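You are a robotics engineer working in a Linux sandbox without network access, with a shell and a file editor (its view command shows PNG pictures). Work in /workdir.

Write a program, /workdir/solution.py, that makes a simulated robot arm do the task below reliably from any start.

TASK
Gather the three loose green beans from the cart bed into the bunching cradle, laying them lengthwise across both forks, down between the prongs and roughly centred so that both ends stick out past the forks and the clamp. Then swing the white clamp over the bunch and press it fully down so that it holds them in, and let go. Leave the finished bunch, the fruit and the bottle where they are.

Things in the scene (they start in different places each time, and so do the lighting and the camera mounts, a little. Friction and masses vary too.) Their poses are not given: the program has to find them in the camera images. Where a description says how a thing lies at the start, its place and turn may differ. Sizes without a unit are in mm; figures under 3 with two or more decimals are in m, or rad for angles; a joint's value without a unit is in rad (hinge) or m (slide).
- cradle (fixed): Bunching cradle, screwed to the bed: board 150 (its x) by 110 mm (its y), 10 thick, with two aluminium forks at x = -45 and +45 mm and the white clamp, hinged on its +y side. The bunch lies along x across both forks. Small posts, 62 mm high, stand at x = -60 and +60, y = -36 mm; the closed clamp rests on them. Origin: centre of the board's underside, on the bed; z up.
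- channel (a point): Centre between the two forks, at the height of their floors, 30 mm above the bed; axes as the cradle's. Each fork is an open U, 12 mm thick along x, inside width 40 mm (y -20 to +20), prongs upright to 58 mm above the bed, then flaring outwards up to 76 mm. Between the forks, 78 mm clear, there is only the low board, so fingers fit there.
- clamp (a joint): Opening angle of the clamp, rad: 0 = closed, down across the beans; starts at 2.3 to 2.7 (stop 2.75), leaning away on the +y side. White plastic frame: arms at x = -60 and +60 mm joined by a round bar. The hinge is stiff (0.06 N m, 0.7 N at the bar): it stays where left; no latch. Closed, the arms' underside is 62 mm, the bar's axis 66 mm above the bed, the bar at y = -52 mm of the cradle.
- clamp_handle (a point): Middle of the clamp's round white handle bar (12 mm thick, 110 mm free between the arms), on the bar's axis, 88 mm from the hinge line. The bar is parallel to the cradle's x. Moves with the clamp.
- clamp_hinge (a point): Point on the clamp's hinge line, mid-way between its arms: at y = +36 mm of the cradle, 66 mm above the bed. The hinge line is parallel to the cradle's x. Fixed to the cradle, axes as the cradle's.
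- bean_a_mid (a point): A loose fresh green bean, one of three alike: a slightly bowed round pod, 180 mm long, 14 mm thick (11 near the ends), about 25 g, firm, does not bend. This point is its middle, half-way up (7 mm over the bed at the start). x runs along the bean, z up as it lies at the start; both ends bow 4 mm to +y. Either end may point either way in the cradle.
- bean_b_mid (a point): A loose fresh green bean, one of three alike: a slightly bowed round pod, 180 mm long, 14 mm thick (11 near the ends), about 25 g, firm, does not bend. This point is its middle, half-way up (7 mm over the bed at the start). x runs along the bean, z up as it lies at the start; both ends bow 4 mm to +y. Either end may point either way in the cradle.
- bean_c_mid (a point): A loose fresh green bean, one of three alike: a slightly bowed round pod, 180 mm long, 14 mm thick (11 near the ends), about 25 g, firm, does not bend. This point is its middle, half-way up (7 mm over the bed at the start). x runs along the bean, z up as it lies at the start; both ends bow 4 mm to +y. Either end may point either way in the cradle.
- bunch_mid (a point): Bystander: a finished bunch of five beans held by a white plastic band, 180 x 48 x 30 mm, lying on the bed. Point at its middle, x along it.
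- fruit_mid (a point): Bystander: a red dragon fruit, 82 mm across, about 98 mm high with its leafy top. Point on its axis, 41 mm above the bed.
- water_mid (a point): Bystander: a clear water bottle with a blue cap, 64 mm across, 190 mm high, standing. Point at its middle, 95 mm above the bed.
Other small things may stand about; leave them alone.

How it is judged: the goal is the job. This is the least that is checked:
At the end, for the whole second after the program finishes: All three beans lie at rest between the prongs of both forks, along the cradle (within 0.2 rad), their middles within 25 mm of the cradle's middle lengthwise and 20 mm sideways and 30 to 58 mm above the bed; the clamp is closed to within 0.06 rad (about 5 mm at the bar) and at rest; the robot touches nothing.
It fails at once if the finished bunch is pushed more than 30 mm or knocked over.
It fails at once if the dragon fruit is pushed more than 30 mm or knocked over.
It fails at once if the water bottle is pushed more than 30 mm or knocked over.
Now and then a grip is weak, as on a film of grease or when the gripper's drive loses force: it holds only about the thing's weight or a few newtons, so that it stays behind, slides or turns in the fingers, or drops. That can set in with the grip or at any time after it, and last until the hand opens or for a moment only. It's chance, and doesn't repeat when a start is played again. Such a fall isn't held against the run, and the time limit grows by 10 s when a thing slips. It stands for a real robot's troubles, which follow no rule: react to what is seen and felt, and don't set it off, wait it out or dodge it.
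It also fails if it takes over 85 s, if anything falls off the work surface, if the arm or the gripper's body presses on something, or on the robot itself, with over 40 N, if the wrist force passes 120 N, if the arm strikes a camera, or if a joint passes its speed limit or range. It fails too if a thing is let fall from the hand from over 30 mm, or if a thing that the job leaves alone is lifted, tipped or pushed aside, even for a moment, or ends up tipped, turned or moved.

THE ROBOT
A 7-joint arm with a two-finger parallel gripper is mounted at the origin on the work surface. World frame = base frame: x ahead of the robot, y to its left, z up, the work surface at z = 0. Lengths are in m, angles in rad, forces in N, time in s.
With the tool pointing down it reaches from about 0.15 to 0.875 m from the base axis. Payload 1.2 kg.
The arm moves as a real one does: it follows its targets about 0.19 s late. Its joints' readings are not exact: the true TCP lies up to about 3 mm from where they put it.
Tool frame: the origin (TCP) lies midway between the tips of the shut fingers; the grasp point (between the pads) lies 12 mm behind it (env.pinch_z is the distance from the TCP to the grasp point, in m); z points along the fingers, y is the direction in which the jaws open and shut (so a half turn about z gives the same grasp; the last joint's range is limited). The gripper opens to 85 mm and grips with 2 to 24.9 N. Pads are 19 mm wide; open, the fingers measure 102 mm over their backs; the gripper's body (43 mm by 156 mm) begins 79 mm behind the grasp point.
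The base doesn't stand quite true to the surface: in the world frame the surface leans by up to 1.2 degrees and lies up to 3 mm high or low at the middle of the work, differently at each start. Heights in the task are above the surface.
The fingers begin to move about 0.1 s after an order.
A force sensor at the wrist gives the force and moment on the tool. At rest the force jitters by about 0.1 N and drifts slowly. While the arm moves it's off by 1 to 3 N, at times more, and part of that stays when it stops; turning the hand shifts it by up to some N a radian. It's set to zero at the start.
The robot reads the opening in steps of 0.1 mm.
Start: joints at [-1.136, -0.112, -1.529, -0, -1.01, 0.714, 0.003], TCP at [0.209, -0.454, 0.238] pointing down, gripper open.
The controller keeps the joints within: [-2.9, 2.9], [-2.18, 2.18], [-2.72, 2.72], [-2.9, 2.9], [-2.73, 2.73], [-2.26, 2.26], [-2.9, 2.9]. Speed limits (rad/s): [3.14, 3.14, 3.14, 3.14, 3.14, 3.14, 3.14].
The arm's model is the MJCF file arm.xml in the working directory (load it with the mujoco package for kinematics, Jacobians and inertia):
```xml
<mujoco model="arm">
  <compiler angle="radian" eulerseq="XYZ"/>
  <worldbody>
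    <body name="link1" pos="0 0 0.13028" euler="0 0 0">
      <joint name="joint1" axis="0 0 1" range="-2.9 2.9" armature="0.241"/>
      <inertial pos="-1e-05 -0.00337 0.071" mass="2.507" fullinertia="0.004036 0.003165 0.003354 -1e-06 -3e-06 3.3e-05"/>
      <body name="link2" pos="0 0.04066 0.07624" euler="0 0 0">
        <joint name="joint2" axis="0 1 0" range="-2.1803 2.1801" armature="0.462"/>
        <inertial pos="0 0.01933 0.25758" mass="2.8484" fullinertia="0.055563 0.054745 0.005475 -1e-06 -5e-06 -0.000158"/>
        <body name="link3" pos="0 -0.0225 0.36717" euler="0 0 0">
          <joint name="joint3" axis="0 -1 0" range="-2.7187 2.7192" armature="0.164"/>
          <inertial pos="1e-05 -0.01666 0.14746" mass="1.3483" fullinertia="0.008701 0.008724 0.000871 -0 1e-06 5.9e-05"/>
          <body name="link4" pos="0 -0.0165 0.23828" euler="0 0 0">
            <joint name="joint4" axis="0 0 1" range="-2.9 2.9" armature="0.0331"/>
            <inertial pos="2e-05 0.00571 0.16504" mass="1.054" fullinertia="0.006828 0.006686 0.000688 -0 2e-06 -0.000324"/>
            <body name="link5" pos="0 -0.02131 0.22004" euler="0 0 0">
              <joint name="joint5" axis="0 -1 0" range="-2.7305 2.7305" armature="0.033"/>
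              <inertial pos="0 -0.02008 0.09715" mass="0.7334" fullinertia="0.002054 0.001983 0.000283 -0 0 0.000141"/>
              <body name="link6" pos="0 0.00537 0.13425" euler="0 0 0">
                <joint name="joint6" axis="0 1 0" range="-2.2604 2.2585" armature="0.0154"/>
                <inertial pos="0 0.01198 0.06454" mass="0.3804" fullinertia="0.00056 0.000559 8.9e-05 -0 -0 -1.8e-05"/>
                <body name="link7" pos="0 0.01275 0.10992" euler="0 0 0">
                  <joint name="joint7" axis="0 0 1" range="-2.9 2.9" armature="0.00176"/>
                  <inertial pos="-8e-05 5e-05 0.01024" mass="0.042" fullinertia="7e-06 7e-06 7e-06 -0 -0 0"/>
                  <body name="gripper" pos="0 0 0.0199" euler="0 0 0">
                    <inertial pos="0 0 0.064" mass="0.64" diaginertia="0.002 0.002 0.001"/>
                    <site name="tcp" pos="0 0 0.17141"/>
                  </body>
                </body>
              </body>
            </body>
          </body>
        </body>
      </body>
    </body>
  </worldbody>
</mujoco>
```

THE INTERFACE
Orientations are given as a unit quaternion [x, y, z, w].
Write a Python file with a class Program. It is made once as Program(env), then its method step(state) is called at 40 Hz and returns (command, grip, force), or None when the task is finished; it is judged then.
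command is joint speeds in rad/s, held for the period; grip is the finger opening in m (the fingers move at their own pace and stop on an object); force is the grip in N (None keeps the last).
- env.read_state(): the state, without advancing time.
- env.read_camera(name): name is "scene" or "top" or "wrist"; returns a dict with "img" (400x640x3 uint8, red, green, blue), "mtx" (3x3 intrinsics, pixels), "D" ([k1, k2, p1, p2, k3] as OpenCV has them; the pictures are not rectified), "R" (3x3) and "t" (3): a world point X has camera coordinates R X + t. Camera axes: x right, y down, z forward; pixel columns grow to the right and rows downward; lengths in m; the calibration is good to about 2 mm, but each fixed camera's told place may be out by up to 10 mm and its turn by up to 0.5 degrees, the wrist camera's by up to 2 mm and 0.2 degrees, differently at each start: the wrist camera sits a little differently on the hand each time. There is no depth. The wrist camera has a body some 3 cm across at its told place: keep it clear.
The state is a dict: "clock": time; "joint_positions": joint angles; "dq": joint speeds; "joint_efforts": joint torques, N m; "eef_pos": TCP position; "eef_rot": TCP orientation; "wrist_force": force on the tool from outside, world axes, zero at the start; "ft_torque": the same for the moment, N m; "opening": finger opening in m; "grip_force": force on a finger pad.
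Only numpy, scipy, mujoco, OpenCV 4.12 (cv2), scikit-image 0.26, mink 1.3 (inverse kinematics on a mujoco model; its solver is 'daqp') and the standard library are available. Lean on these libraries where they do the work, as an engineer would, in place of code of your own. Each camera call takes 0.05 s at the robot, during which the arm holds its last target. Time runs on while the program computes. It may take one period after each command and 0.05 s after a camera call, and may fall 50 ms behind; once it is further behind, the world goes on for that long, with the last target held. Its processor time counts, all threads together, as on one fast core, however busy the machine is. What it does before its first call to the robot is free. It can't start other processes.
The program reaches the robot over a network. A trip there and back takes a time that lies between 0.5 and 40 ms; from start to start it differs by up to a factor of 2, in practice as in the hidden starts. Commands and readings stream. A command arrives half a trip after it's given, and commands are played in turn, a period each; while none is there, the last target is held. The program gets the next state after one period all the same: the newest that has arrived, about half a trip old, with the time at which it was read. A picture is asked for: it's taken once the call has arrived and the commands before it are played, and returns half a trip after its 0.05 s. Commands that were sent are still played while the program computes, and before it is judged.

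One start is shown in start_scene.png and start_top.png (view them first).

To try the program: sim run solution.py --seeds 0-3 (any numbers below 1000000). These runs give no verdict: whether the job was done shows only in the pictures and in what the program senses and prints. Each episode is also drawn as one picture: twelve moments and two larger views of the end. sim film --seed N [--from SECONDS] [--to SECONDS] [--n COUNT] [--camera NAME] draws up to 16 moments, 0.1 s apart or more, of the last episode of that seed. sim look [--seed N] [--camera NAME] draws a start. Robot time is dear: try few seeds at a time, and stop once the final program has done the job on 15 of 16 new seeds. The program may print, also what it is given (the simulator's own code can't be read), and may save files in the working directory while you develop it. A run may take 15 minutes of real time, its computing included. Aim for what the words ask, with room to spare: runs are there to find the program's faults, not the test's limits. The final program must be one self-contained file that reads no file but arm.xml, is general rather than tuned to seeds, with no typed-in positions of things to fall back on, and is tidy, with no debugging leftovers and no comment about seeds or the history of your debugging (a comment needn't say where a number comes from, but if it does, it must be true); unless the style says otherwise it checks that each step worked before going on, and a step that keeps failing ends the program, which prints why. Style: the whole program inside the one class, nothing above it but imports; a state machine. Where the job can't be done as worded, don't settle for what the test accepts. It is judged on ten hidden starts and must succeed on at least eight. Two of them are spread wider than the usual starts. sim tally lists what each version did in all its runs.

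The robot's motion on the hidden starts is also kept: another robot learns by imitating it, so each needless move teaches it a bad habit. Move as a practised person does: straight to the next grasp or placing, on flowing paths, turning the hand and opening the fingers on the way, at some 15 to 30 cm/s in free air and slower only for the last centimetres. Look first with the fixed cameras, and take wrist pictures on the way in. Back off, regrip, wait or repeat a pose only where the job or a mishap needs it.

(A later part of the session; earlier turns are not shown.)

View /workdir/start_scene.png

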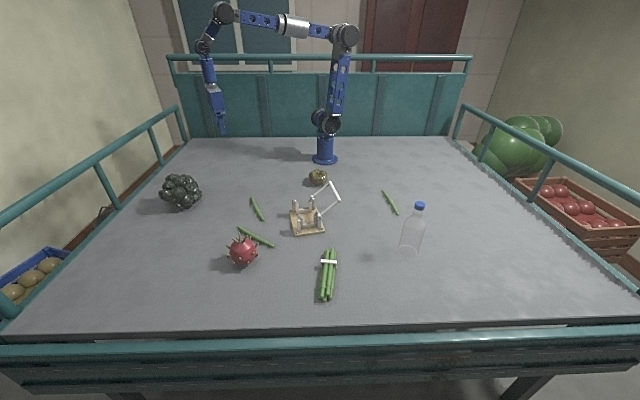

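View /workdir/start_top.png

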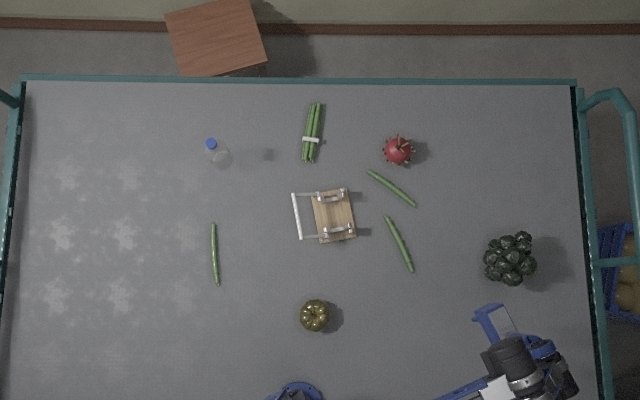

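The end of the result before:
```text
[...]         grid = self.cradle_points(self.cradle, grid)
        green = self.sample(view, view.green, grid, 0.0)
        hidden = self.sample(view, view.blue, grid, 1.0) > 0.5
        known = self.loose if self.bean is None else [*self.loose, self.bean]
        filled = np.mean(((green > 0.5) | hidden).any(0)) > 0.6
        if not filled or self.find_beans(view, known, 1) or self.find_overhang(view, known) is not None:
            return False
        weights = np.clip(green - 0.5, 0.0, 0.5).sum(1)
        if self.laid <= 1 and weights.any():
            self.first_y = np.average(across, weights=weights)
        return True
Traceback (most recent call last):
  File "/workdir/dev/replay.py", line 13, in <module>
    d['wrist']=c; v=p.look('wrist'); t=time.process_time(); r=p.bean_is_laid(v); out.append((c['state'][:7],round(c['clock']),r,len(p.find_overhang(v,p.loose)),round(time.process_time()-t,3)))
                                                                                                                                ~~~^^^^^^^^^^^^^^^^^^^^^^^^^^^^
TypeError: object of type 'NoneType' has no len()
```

```bash
cd /workdir && cat solution.py
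```

```bash
cd /workdir && cat dev/replay.py; sim tally
```

```text
from collections import Counter
from itertools import product
from types import SimpleNamespace

import cv2
import mink
import mujoco
import numpy as np
from scipy.optimize import differential_evolution, least_squares
from scipy.spatial.transform import Rotation


class Program:
    """Lays three beans in the bunching cradle and closes its clamp.

    A state machine. Each state is a generator that yields once a period and
    returns the next state; its guard may cut it short.

        survey -> reach_bean -> grip_bean -> carry -> release -> (next bean)
               -> reach_clamp -> grip_clamp -> swing -> let_go -> done
        after a mishap: search, inspect, inspect_overhang, park, back_off, set_aside

    The hand frame has its origin at the TCP, x towards the wrist camera, y
    along the jaws' travel and z up the fingers. Poses are arrays:
        hand    x, y, z, yaw, roll, pitch
        bean    x, y, z, yaw, pitch, bow
        cradle  x, y, z, yaw
    """

    # Robot
    DT = 0.025
    LAG = 0.2
    START_JOINTS = np.array([-1.136, -0.112, -1.529, 0.0, -1.01, 0.714, 0.003])
    JOINT_SPEED = 1.8
    HAND_TO_TOOL = np.diag([-1.0, 1.0, -1.0])
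    PAD_HALF = 0.0095
    FINGER = 0.008
    TIP_MARK = np.array([0.0072, 0.0, 0.0038])  # midway between the blue tips
    TIP_SPAN = 0.0114  # their distance apart, less the opening

    # Things
    BEANS = 3
    BEAN_R = 0.007
    BEAN_END = 0.0825  # from the middle to the centre of a rounded end
    FLOOR = 0.030
    FORK = 0.045
    BUNCH_HEIGHT = 0.04  # of the beans' axes in the channel, about
    HINGE = np.array([0.0, 0.036, 0.066])
    CLAMP_ARM = 0.088
    CLAMP_STOP = 2.75

    # Handling
    SPEED = 0.21  # mean speed of a stroke in free air
    TURN_RATE = 1.2
    OPEN = 0.034
    NARROW = 0.026
    BAR_OPEN = 0.040
    BEAN_FORCE = 12.0
    BAR_FORCE = 6.0
    EMPTY = 0.006  # an opening below this holds nothing
    BEAN_DEPTH = 0.0045  # how far the fingertips reach past a bean's axis
    BAR_DEPTH = 0.011
    SLOT = 0.012
    HOLDS = (0.0, -0.012, 0.012, -0.024, 0.024, -0.045, 0.045, -0.06, 0.06, -0.073, 0.073)
    LEANS = (0.0, -0.2, 0.2, -0.4, 0.4, -0.6, 0.6, -0.8, 0.8)
    TOUCH = 4.0
    BUMP = 12.0
    TRIES = 6
    UP = np.array([0.0, 0.0, 1.0])

    # Map of the bed, as seen from above
    CELL = 0.004
    MAP_X = np.arange(0.10, 1.00, CELL)
    MAP_Y = np.arange(-0.78, 0.78, CELL)

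    def __init__(self, env):
        self.env = env
        model = mujoco.MjModel.from_xml_path("arm.xml")
        self.arm = mink.Configuration(model)
        self.tcp_task = mink.FrameTask("tcp", "site", 1.0, 0.3)
        self.posture_task = mink.PostureTask(model, 3e-3 * np.array([0, 0, 0, 1, 1, 0, 0]), gain=0.1)
        self.limits = [mink.ConfigurationLimit(model, min_distance_from_limits=0.03)]

        self.time, self.pace = 0.0, 1.0
        self.origin = self.home = None
        self.strokes = []
        self.opening, self.force = 0.085, self.BEAN_FORCE
        self.rest_force = np.zeros(3)
        self.load = np.zeros(3)

        self.mount = None
        self.mount_error = np.zeros(3)
        self.top_error = np.zeros(3)
        self.cradle = self.bunch = self.bystanders = self.clamp = None
        self.board_edges = []
        self.loose, self.bean, self.held = [], None, None
        self.bean_edges, self.aslant, self.holds, self.overhang = [], False, self.HOLDS, None
        self.laid, self.first_y, self.unchecked = 0, self.SLOT, False
        self.bar_grasp, self.pressed = None, False

        self.setbacks = Counter()
        self.sensed = None
        self.enter("survey")

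    # ---------------------------------------------------------- state machine

    def step(self, state):
        self.sensed = state
        if self.origin is None:
            self.start_arm()
        self.feel()
        if self.guard and (following := self.guard()):
            self.enter(following)
        while self.state not in ("done", "failed"):
            try:
                next(self.routine)
                return self.joint_speeds(), self.opening, self.force
            except StopIteration as end:
                self.enter(end.value)
        return None

    def enter(self, state):
        self.state, self.guard, self.top_pace = state, None, 1.0
        if state not in ("done", "failed"):
            self.routine = getattr(self, state)()

    def fail(self, reason):
        print(f"Stopped in {self.state}: {reason}.")
        return "failed"

    def setback(self, reason, remedy):
        """Stops the arm and names the state that puts things right."""
        self.halt()
        self.setbacks[reason] += 1
        if self.setbacks[reason] >= self.TRIES:
            return self.fail(f"{reason}, {self.TRIES} times")
        print(f"{self.sensed['clock']:.1f} s, {self.state}: {reason}")
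        return remedy

    def next_job(self):
        if self.laid >= self.BEANS:
            return "reach_clamp"
        return "reach_bean" if self.loose else self.setback("a bean is missing", "park")

    def aim_at(self, bean, aslant=False, holds=HOLDS):
        self.bean, self.aslant, self.holds, self.bean_edges = bean, aslant, holds, []

    # ------------------------------------------------------------ bean states

    def survey(self):
        """Finds the things on the bed with the fixed cameras."""
        top = self.look("top")
        first = self.cradle is None
        if first:
            self.calibrate_mount()
            missing = self.find_fixtures(top)
            if missing:
                yield from self.pause(0.2)
                return self.setback(f"cannot see the {missing}", "survey")
        beans = self.find_beans(top, [], self.BEANS)
        if not first:
            self.laid = self.BEANS - len(beans)
            for index, bean in enumerate(beans):
                self.loose = beans[:index] + beans[index + 1:]
                if self.may_lie_aslant(bean):
                    self.aim_at(bean)
                    return "inspect"
        self.bean, self.loose = None, beans
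        return self.next_job()

    def reach_bean(self):
        """Goes to the nearest loose bean, refining its pose on the way in."""
        if self.bean is None:
            self.loose.sort(key=lambda bean: np.linalg.norm(bean[:2] - self.goal()[:2]))
            self.aim_at(self.loose.pop(0))
        grasp = self.choose_grasp()
        goal = self.grasp_pose(*grasp)
        start = self.time
        overhead, end = self.travel(goal, self.frame(goal)[:, 2], 0.10, self.obstacles())
        self.guard = lambda: self.landed(0.007, "grip_bean") or self.bumped("search")
        if self.unchecked:
            yield from self.until(start + 0.6)
            if not self.bean_is_laid(self.look("wrist")):
                self.laid -= 1
                self.loose.append(self.bean)
                return self.setback("the bean is not in the channel", "search")

        if self.aslant:
            self.opening = self.NARROW
            yield from self.until(overhead)
            self.top_pace = 0.6
        else:
            self.opening = self.OPEN
            for moment, blend in ((overhead - 0.1, 0.45), (end - 0.3, 0.3)):
                yield from self.until(moment)
                if self.refine_bean(self.look("wrist")):
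                    self.steer(self.grasp_pose(*grasp), blend)
                elif not self.bean_edges:
                    return self.setback("the bean is not where expected", "search")
            self.opening = self.NARROW
        yield from self.arrive()
        return "grip_bean"

    def grip_bean(self):
        yield from self.close_fingers(self.BEAN_FORCE)
        if not self.EMPTY < self.sensed["opening"] < 0.02:
            return self.setback("the fingers missed the bean", "search")
        self.held = self.bean_in_frame(self.bean, self.hand_pose())
        self.held[1] = 0.0
        return "carry"

    def carry(self):
        """Takes the bean over the cradle and lowers it between the prongs."""
        stance = self.choose_stance()
        if stance is None:
            return "set_aside"
        goal = self.place_pose(*stance)
        overhead, _ = self.travel(goal, self.UP, 0.093, self.obstacles(), self.held)
        self.guard = lambda: self.dropped() or self.landed(0.012, "release") or self.bumped("back_off")

        moments = [overhead - 0.2] if self.board_edges else [overhead - 0.3, overhead + 0.15]
        for moment in moments:
            yield from self.until(moment)
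            view = self.look("wrist")
            self.refine_cradle(view)
            before = self.held
            if not self.refine_hold(view):
                return self.setback("the bean slipped out", "search")
            if abs(self.held[0] - before[0]) > 0.008 or abs(self.held[4] - before[4]) > 0.15:
                return self.setback("the bean moved in the fingers", "carry")
            self.steer(self.place_pose(*stance), 0.4)
        if not self.board_edges:
            return self.setback("cannot see the cradle from the hand", "back_off")
        yield from self.arrive()
        return "release"

    def release(self):
        yield from self.open_fingers(self.sensed["opening"] + 0.005)
        self.laid += 1
        self.bean = self.held = None
        self.unchecked = True
        return self.next_job()

    # ----------------------------------------------------------- clamp states

    def reach_clamp(self):
        """Brings the open fingers down over the clamp's bar."""
        self.bar_grasp = self.choose_bar_grasp()
        goal = self.bar_pose(self.clamp, *self.bar_grasp)
        start = self.time
        overhead, _ = self.travel(goal, self.frame(goal)[:, 2], 0.05, self.obstacles())
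        self.guard = lambda: self.bumped("back_off")
        yield from self.until(min(start + 0.55, overhead))
        self.opening = self.BAR_OPEN
        yield from self.until(overhead)
        view = self.look("wrist")
        if self.unchecked and not self.bean_is_laid(view):
            self.laid -= 1
            return self.setback("the bean is not in the channel", "search")
        self.refine_clamp(view, doubt=0.3)
        self.steer(self.bar_pose(self.clamp, *self.bar_grasp), 0.3)
        yield from self.arrive()
        return "grip_clamp"

    def grip_clamp(self):
        yield from self.close_fingers(self.BAR_FORCE)
        if not self.EMPTY < self.sensed["opening"] < 0.02:
            return self.setback("the fingers missed the bar", "back_off")
        return "swing"

    def swing(self):
        """Follows the bar's arc and presses on until the posts push back."""
        self.guard = self.bar_lost
        self.halt()
        along, yaw, roll = self.bar_grasp
        start, rate, drag, resisted = self.clamp, 0.0, 1.0, 0
        # The bar rolls up the pads as it turns, so the hand may have to go on past zero.
        while self.clamp > -0.25 and resisted < 2:
            rate = min(rate + 5.0 * self.DT, 1.9, 0.2 + 3.5 * max(self.clamp + 0.03, 0.0))
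            self.clamp -= rate * self.DT
            lean = roll * np.clip(self.clamp / max(start, 0.5), 0.0, 1.0)
            self.origin = self.bar_pose(self.clamp, along, yaw, lean)
            yield
            if self.clamp > 0.1:
                drag += 0.15 * (np.clip(self.load[2], 0.0, 2.5) - drag)
            else:
                resisted = resisted + 1 if self.load[2] > drag + 0.75 * self.TOUCH else 0
        self.clamp, self.pressed = 0.0, resisted >= 2
        return "let_go"

    def let_go(self):
        """Lifts the hand clear and checks that the clamp has stayed down."""
        self.halt(relax=True)
        yield from self.open_fingers(0.02)
        self.steer(self.goal() + np.r_[0.09 * self.UP, 0, 0, 0], 0.7)
        yield from self.arrive()
        self.refine_clamp(self.look("wrist"), doubt=1.0)
        if self.clamp > 0.3 or not self.pressed:
            return self.setback("the clamp is not fully down", "reach_clamp")
        print(f"Bunch clamped after {self.sensed['clock']:.1f} s.")
        return "done"

    # -------------------------------------------------------- recovery states

    def search(self):
        """Rises and looks for the bean that got away."""
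        along, across, height = self.cradle_coordinates(self.hand_pose()[:3])
        over_cradle = abs(along) < 0.15 and abs(across) < 0.13
        dropped_in = self.held is not None and abs(along) < 0.04 and abs(across) < 0.03
        self.bean = self.held = None
        self.opening = self.OPEN if height > 0.09 else max(self.sensed["opening"] + 0.004, 0.02)
        if over_cradle:
            _, end = self.travel(self.stations(self.cradle, [0.0])[0], self.UP, 0.0, self.obstacles())
            yield from self.until(end - 0.3)
            self.opening = 0.085
            yield from self.arrive()
        else:
            yield from self.rise(0.15)

        view = self.look("wrist")
        for stray in self.find_beans(view, self.loose, 1):
            self.aim_at(stray)
            return "inspect" if self.may_lie_aslant(stray) else "reach_bean"
        self.overhang = self.find_overhang(view, self.loose) if over_cradle else None
        if self.overhang is not None:
            return "inspect_overhang"
        if dropped_in and self.bean_is_laid(view):
            self.laid += 1
            return self.next_job()
        return "park"

    def inspect(self):
        """Locates a bean that may lie on top of something."""
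        views = yield from self.look_from_both_sides(self.bean)
        if not self.triangulate_bean(views):
            return self.setback("cannot make out the fallen bean", "park")
        return "reach_bean"

    def inspect_overhang(self):
        """Locates the end of a bean that lies off centre in the channel, to lift it out by."""
        middle = self.cradle_points(self.cradle, 0.4 * self.overhang[None])[0]
        views = yield from self.look_from_both_sides(np.r_[middle, self.cradle[3]])
        if not self.triangulate_overhang(views):
            return self.setback("cannot make out the bean's end", "park")
        return "reach_bean"

    def park(self):
        """Takes the arm out of the top camera's way."""
        self.travel(self.home, self.UP, 0.0, self.obstacles())
        yield from self.arrive()
        return "survey"

    def back_off(self):
        """Lifts clear of the cradle and looks at it afresh."""
        if self.held is None:
            yield from self.open_fingers(self.OPEN)
        else:
            self.guard = self.dropped
        yield from self.rise(0.19 if self.held is None else 0.15)
        view = self.look("wrist")
        self.refine_cradle(view)
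        if self.held is None:
            self.refine_clamp(view, doubt=1.0)
            return "reach_clamp"
        return "carry" if self.refine_hold(view) else self.setback("the bean slipped out", "search")

    def set_aside(self):
        """Puts down a bean that cannot enter the cradle as it is held."""
        self.setbacks["regrasp"] += 1
< truncated lines 370-944 >
...g, np.linspace(-0.4, 0.4, 1 + 2 * int(width > 0.02)) * width
                                       * (width > 0.02))))
        around = np.array([*product(along[::2], (-width / 2 - 0.009, width / 2 + 0.009)),
                           *product((-length / 2 - 0.009, length / 2 + 0.009), (-0.3 * width, 0.3 * width))])
        yaws = np.linspace(-np.pi / 2, np.pi / 2, 48, endpoint=False)
        cos, sin = np.cos(yaws)[:, None], np.sin(yaws)[:, None]
        cells = (centres + pad) @ (padded.shape[1], 1)

        def fill(points):
            rows = np.rint((cos * points[:, 0] - sin * points[:, 1]) / self.CELL)
            columns = np.rint((sin * points[:, 0] + cos * points[:, 1]) / self.CELL)
            shifts = (rows * padded.shape[1] + columns).astype(int)
            return sum(padded.take(cells[:, None] + shift) for shift in shifts.T) / len(points)

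        scores = fill(inside) - 0.7 * fill(around)
        centre, yaw = np.unravel_index(scores.argmax(), scores.shape)
        row, column = centres[centre]
        return np.array([self.MAP_X[row], self.MAP_Y[column], height, yaws[yaw]]), scores.max()

    def blobs(self, view, mask, height):
        """Centre and radius of each patch of the mask that stands within the map."""
        _, _, stats, centres = cv2.connectedComponentsWithStats(np.uint8(mask))
        found = []
        for (_, _, wide, high, area), centre in zip(stats[1:], centres[1:]):
            if area < 15 or area < 0.45 * max(wide, high) ** 2:
                continue
            ray = self.rays(view, centre)[0]
            depth = (height - view.eye[2]) / ray[2]
            point = view.eye + depth * ray
            if depth > 0 and self.MAP_X[0] < point[0] < self.MAP_X[-1] and abs(point[1]) < self.MAP_Y[-1]:
                found.append((point, max(wide, high) / 2 * depth / view.mtx[0, 0]))
        return found

    def find_caps(self, view):
        """Small blue patches that are not part of the blue robot."""
        blue = cv2.morphologyEx(np.uint8(view.blue > 0.9), cv2.MORPH_CLOSE, np.ones((7, 7)))
        return [point for point, radius in self.blobs(view, blue, 0.185) if 0.011 < radius < 0.03
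                and point[0] > 0.2 and np.linalg.norm(point[:2] - self.sensed["eef_pos"][:2]) > 0.2]

    def find_fixtures(self, top):
        """Finds the cradle and the things to leave alone; names the one it can't."""
        board, board_score = self.best_box(*self.bed_map(top, top.wood), 0.15, 0.11)
        self.bunch, bunch_score = self.best_box(*self.bed_map(top, top.green), 0.175, 0.04)
        fruits = [blob for blob in self.blobs(top, top.red > 12, 0.05) if 0.025 < blob[1] < 0.06]
        caps = self.find_caps(top) or self.find_caps(self.look("scene"))
        for name, seen in (("cradle", board_score > 0.35), ("bunch", bunch_score > 0.35),
                           ("fruit", fruits), ("bottle", caps)):
            if not seen:
                return name

        board[2] = 0.0
        eye = Rotation.from_euler("z", -board[3]).apply(top.eye - board[:3])
        board, _, _ = self.fit(top, top.wood, lambda pose: self.board_outline(pose, eye), board, board,
                               np.array([0.02, 0.02, 1e-5, 0.2]), reaches=(0.014, 0.010))
        angles = np.linspace(2.25, self.CLAMP_STOP, 26)
        sides = [board, board + (0, 0, 0, np.pi)]
        scores = np.array([self.bar_score(top, side, angles) for side in sides])
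        side, angle = np.unravel_index(scores.argmax(), scores.shape)
        self.cradle, self.clamp = sides[side], angles[angle]

        # The radii include a margin of about a centimetre.
        spheres = [(*point, 0.023) for point in self.cradle_points(self.bunch, np.array(
            list(product(np.linspace(-0.08, 0.08, 7), (-0.01, 0.01), (0.008,)))))]
        for (x, y, _), _ in fruits:
            spheres += [(x, y, 0.041, 0.054), (x, y, 0.082, 0.030)]
        for x, y, _ in caps:
            spheres += [(x, y, z, 0.045) for z in np.linspace(0.015, 0.125, 6)]
            spheres += [(x, y, 0.150, 0.036), (x, y, 0.178, 0.030)]
        coloured = np.uint8(cv2.blur(top.yellow - np.minimum(top.red, 0), (5, 5)) > 4.0)
        coloured = cv2.morphologyEx(coloured, cv2.MORPH_OPEN, cv2.getStructuringElement(cv2.MORPH_ELLIPSE, (17, 17)))
        for point, radius in self.blobs(top, coloured, 0.04):
            known = [self.cradle, self.bunch, *(centre for centre, _ in fruits)]
            if min(np.linalg.norm(point[:2] - thing[:2]) for thing in known) > 0.09:
                spheres.append((*point[:2], 0.8 * radius, radius + 0.012))
        self.bystanders = np.array(spheres)

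    def unexplained_green(self, view, known):
        """Green, dimmed where the channel, the finished bunch or a known bean accounts for it."""
        green = np.clip(view.green, 0.0, 1.0)
        accounted = np.zeros(green.shape, np.uint8)
        boxes = [(self.cradle, (0.10, 0.024), (self.FLOOR, 0.058)), (self.bunch, (0.106, 0.035), (-0.007, 0.025))]
        boxes += [(bean[:4], (0.10, 0.014), (0.0, 0.007)) for bean in known]
        for pose, (length, width), heights in boxes:
            corners = self.cradle_points(pose, np.array(list(product((-length, length), (-width, width), heights))))
            if ((corners - view.eye) @ view.turn[2]).min() > 0.02:
                cv2.fillConvexPoly(accounted, cv2.convexHull(np.int32(np.c_[self.project(view, corners)])), 1)
        green[accounted > 0] *= 0.35
        return green

    def find_overhang(self, view, known):
        """Where a bean's end seems to be, in the cradle's frame, if it sticks out too far."""
        green = self.unexplained_green(view, known)
        along, across = np.arange(0.110, 0.22, 0.002), np.arange(-0.06, 0.06, 0.002)
        for end in (-1, 1):
            grid = np.dstack(np.meshgrid(end * along, across, [self.BUNCH_HEIGHT], indexing="ij"))
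            seen = np.uint8(self.sample(view, green, self.cradle_points(self.cradle, grid), 0.0) > 0.6)
            _, labels = cv2.connectedComponents(cv2.morphologyEx(seen, cv2.MORPH_OPEN, np.ones((2, 4))))
            adjoining = labels[along < 0.13].max()
            if adjoining:
                stub = grid[labels == adjoining]
                tip = (end * stub[:, 0]).max()
                return np.r_[end * (tip - 0.0055), stub[end * stub[:, 0] > tip - 0.011, 1:].mean(0)]
        return None

    def find_beans(self, view, known, most):
        """Loose beans in the view, other than the known ones."""
        green = self.unexplained_green(view, known)
        green[view.blue > 0.5] = 0.2
        bed, height = self.bed_map(view, green, unseen=0.2)
        beans = []
        while len(beans) < most:
            box, score = self.best_box(bed, height, 0.175, 0.012)
            if score < 0.45:
                break
            beans.append(np.r_[box, 0.0, 0.0])
            ends = self.bean_points(beans[-1], np.array([-0.085, 0.085]))
            cells = np.rint((ends[:, 1::-1] - (self.MAP_Y[0], self.MAP_X[0])) / self.CELL).astype(int)
            cv2.line(bed, *map(tuple, cells.tolist()), 0.2, 6)
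        return beans

    def may_lie_aslant(self, bean):
        """True if the bean, seen from above, comes close to anything it could rest on."""
        spheres = self.obstacles()
        spheres = spheres[spheres[:, 2] < self.cradle[2] + 0.07]
        points = self.bean_points(bean, np.linspace(-self.BEAN_END, self.BEAN_END, 12))
        return np.min(np.linalg.norm(points[:, None, :2] - spheres[:, :2], axis=2) - spheres[:, 3]) < 0.004

    def triangulate_bean(self, views):
        """Finds the bean's height and slope from pictures taken either side of it."""
        greens = [self.unexplained_green(view, self.loose) for view in views]

        def score(beans):
            outline = self.bean_outline(beans)
            return sum(self.contrast(view, green, outline, 0.004) for view, green in zip(views, greens))

        guess = np.r_[self.bean[:2], self.cradle[2] + 0.045, self.bean[3], 0.0, 0.0]
        guess = self.best_match(score, guess, np.array([0.05, 0.05, 0.04, 0.2, 0.7, 0.004]), rounds=50, breadth=25)
        sigma = np.array([0.005, 0.005, 0.005, 0.05, 0.05, 0.003])
        edges = [self.fit(view, view.green, self.bean_outline, guess, guess, sigma)[1] for view in views]
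        bean, shares = guess, []
        for view, other in zip(views, edges[::-1]):
            bean, _, share = self.fit(view, view.green, self.bean_outline, bean, guess, sigma, [other])
            shares.append(share)
        self.aim_at(bean, aslant=True)
        return min(shares) > 0.15

    def triangulate_overhang(self, views):
        """The bean runs from its end, where the two lines of sight cross, through the nearer fork."""
        seen = [(self.cradle_coordinates(view.eye), end) for view in views
                if (end := self.find_overhang(view, self.loose)) is not None]
        if not seen:
            return False
        end = seen[0][1]
        if len(seen) == 2:
            (eye_a, end_a), (eye_b, end_b) = seen
            depth_a, depth_b = np.linalg.lstsq(np.c_[end_a - eye_a, eye_b - end_b], eye_b - eye_a, rcond=None)[0]
            end = (eye_a + depth_a * (end_a - eye_a) + eye_b + depth_b * (end_b - eye_b)) / 2
        end[2] = np.clip(end[2] - 0.003, self.BEAN_R, 0.06)  # aim low: there is room under it
        axis = end - (np.copysign(self.FORK, end[0]), np.clip(end[1], -self.SLOT, self.SLOT), self.BUNCH_HEIGHT)
        axis /= np.linalg.norm(axis)
        middle = self.cradle_points(self.cradle, (end - self.BEAN_END * axis)[None])[0]
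        self.aim_at(np.r_[middle, self.cradle[3] + np.arctan2(axis[1], axis[0]), -np.arcsin(axis[2]), 0.0],
                    aslant=True, holds=(self.BEAN_END - 0.006,))
        return True

    def refine_bean(self, view):
        """Updates the pose of a bean on the bed from one more wrist picture."""
        guess = self.bean
        if not self.bean_edges:
            guess = self.best_match(lambda beans: self.contrast(view, view.green, self.bean_outline(beans), 0.004),
                                    guess, np.array([0.025, 0.025, 0.012, 0.1, 0.001, 0.004]))
        bean, seen, share = self.fit(view, view.green, self.bean_outline, guess, np.r_[self.bean[:4], 0.0, 0.0],
                                     np.array([0.02, 0.02, 0.01, 0.1, 0.004, 0.004]), self.bean_edges)
        if share < 0.35:
            return False
        if not self.top_error.any():
            self.shift_map(bean[:3] - self.bean[:3])
        self.bean = bean
        self.bean_edges.append(seen)
        return True

    def shift_map(self, shift):
        """What the wrist camera corrects for one thing, the top camera has wrong for all."""
        self.top_error = self.top_error + shift
        self.bystanders[:, :3] += shift
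        for pose in (self.cradle, self.bunch, *self.loose):
            pose[:3] += shift

    def refine_cradle(self, view):
        eye = self.cradle_coordinates(view.eye)

        def outline(pose):
            return self.board_outline(pose, eye)

        guess = self.cradle
        if not self.board_edges:
            guess = self.best_match(lambda poses: self.contrast(view, view.wood, outline(poses), 0.005),
                                    guess, np.array([0.02, 0.02, 0.012, 0.05]))
        cradle, seen, share = self.fit(view, view.wood, outline, guess, self.cradle,
                                       np.array([0.02, 0.02, 0.01, 0.1]), self.board_edges[-2:])
        if share > 0.3:
            if not self.board_edges:
                self.shift_map(cradle[:3] - self.cradle[:3])
            self.cradle = cradle
            self.board_edges.append(seen)

    def bar_score(self, view, cradle, angles):
        """How much whiter than both its flanks the bar would be at each angle."""
        axis = self.bar_centre(angles)[:, None] + np.outer(np.linspace(-0.05, 0.05, 11), (1, 0, 0))
        points, ahead = self.cradle_points(cradle, axis), self.cradle_points(cradle, axis + (1e-3, 0, 0))
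        normals = self.outward(view, points, ahead)
        across = np.array([np.clip(self.sample(view, view.white, points + offset * normals), -0.5, 1.5)
                           for offset in (-0.010, -0.005, -0.0025, 0.0, 0.0025, 0.005, 0.010)])
        bar = across[1:-1].mean(0)
        return np.nan_to_num(bar - np.maximum(across[0], across[-1])).clip(-0.1).mean(-1)

    def refine_clamp(self, view, doubt):
        """The angle, near the one expected, that best explains the picture."""
        angles = np.arange(-0.2, 3.0, 0.01)
        scores = self.bar_score(view, self.cradle, angles)
        best = np.argmax((scores + 0.05) / (1 + ((angles - self.clamp) / doubt) ** 2))
        if scores[best] > 0.1:
            plateau = (np.abs(angles - angles[best]) < 0.3) & (scores > 0.4 * scores[best])
            self.clamp = np.clip(angles[plateau].mean(), 0.0, self.CLAMP_STOP)

    def refine_hold(self, view):
        """Updates how the bean sits between the pads; False if it is neither seen nor felt."""
        own = SimpleNamespace(**vars(view))
        own.turn, own.eye = self.mount

        def pinched(slips):
            slide, pitch = np.moveaxis(slips, -1, 0)
            return np.stack([slide * np.cos(pitch), 0 * slide, self.BEAN_DEPTH - slide * np.sin(pitch),
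                             0 * slide, pitch, 0 * slide + self.held[5]], -1)

        def score(beans):
            return self.contrast(own, own.green, self.bean_outline(beans), 0.0015)

        sigma = np.array([0.01, 0.001, 0.002, 0.03, 0.02, 0.002])
        slipped = pinched(self.best_match(lambda slips: score(pinched(slips)), np.zeros(2), np.array([0.06, 1.3]), 12))
        kept, slipped = (self.fit(own, own.green, self.bean_outline, guess, guess, sigma, reaches=(0.003,))[0]
                         for guess in (self.held, slipped))
        scores = score(np.array([kept, slipped]))
        self.held = slipped if scores[1] > scores[0] + 0.06 else kept
        return scores.max() > 0.1 or self.sensed["grip_force"] > 1.0

    def bean_is_laid(self, view):
        """Checks that green runs along the channel and that no bean strays from it or sticks out."""
        self.unchecked = False
        across = np.linspace(-0.02, 0.02, 11)
        grid = np.dstack(np.meshgrid(np.linspace(-0.07, 0.07, 15), across, [self.BUNCH_HEIGHT]))
        grid = self.cradle_points(self.cradle, grid)
        green = self.sample(view, view.green, grid, 0.0)
        hidden = self.sample(view, view.blue, grid, 1.0) > 0.5
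        known = self.loose if self.bean is None else [*self.loose, self.bean]
        filled = np.mean(((green > 0.5) | hidden).any(0)) > 0.6
        if not filled or self.find_beans(view, known, 1) or self.find_overhang(view, known) is not None:
            return False
        weights = np.clip(green - 0.5, 0.0, 0.5).sum(1)
        if self.laid <= 1 and weights.any():
            self.first_y = np.average(across, weights=weights)
        return True
```

```text
import pickle,sys,glob,time,numpy as np,cv2
sys.path.insert(0,'.')
from solution import Program
np.set_printoptions(precision=3,suppress=True,linewidth=220)
for f in sorted(glob.glob('data/run_*')):
    log,pics,notes=pickle.load(open(f,'rb')); d={}
    class E:
        def read_camera(s,n): return d[n]
    p=Program(E()); d['top'],d['wrist']=pics[:2]; p.step(log[0]); p.shift_map(log[-1]['cradle'][:3]-p.cradle[:3]); p.cradle=log[-1]['cradle']
    out=[]
    for c in pics:
        if c['state'] in('reach_clamp','search') and c['clock']>9:
            d['wrist']=c; v=p.look('wrist'); t=time.process_time(); r=p.bean_is_laid(v); out.append((c['state'][:7],round(c['clock']),r,len(p.find_overhang(v,p.loose)),round(time.process_time()-t,3)))
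    print(f,out)
version 1, dev/cap.py: 12 runs, on seeds 0-11; peak wrist force 0 N, highest fall 0 mm, largest shift of a thing to be left alone 0 mm
version 2, dev/probe.py: 1 runs, on seeds 3; peak wrist force 0 N, highest fall 0 mm, largest shift of a thing to be left alone 0 mm
version 3, dev/probe.py: 1 runs, on seeds 3; peak wrist force 9 N, highest fall 0 mm, largest shift of a thing to be left alone 0 mm
version 4, dev/dbg.py: 5 runs, on seeds 3,7,11,112,115; peak wrist force 9 N, highest fall 4 mm, largest shift of a thing to be left alone 0 mm
version 5, dev/f1.py: 4 runs, on seeds 8-9; peak wrist force 31 N, highest fall 63 mm, largest shift of a thing to be left alone 0 mm
version 6, dev/f2.py: 2 runs, on seeds 8-9; peak wrist force 32 N, highest fall 14 mm, largest shift of a thing to be left alone 0 mm
version 7, dev/f3.py: 5 runs, on seeds 2,5,8; peak wrist force 11 N, highest fall 62 mm, largest shift of a thing to be left alone 0 mm
The program as it stands hasn't run.
```

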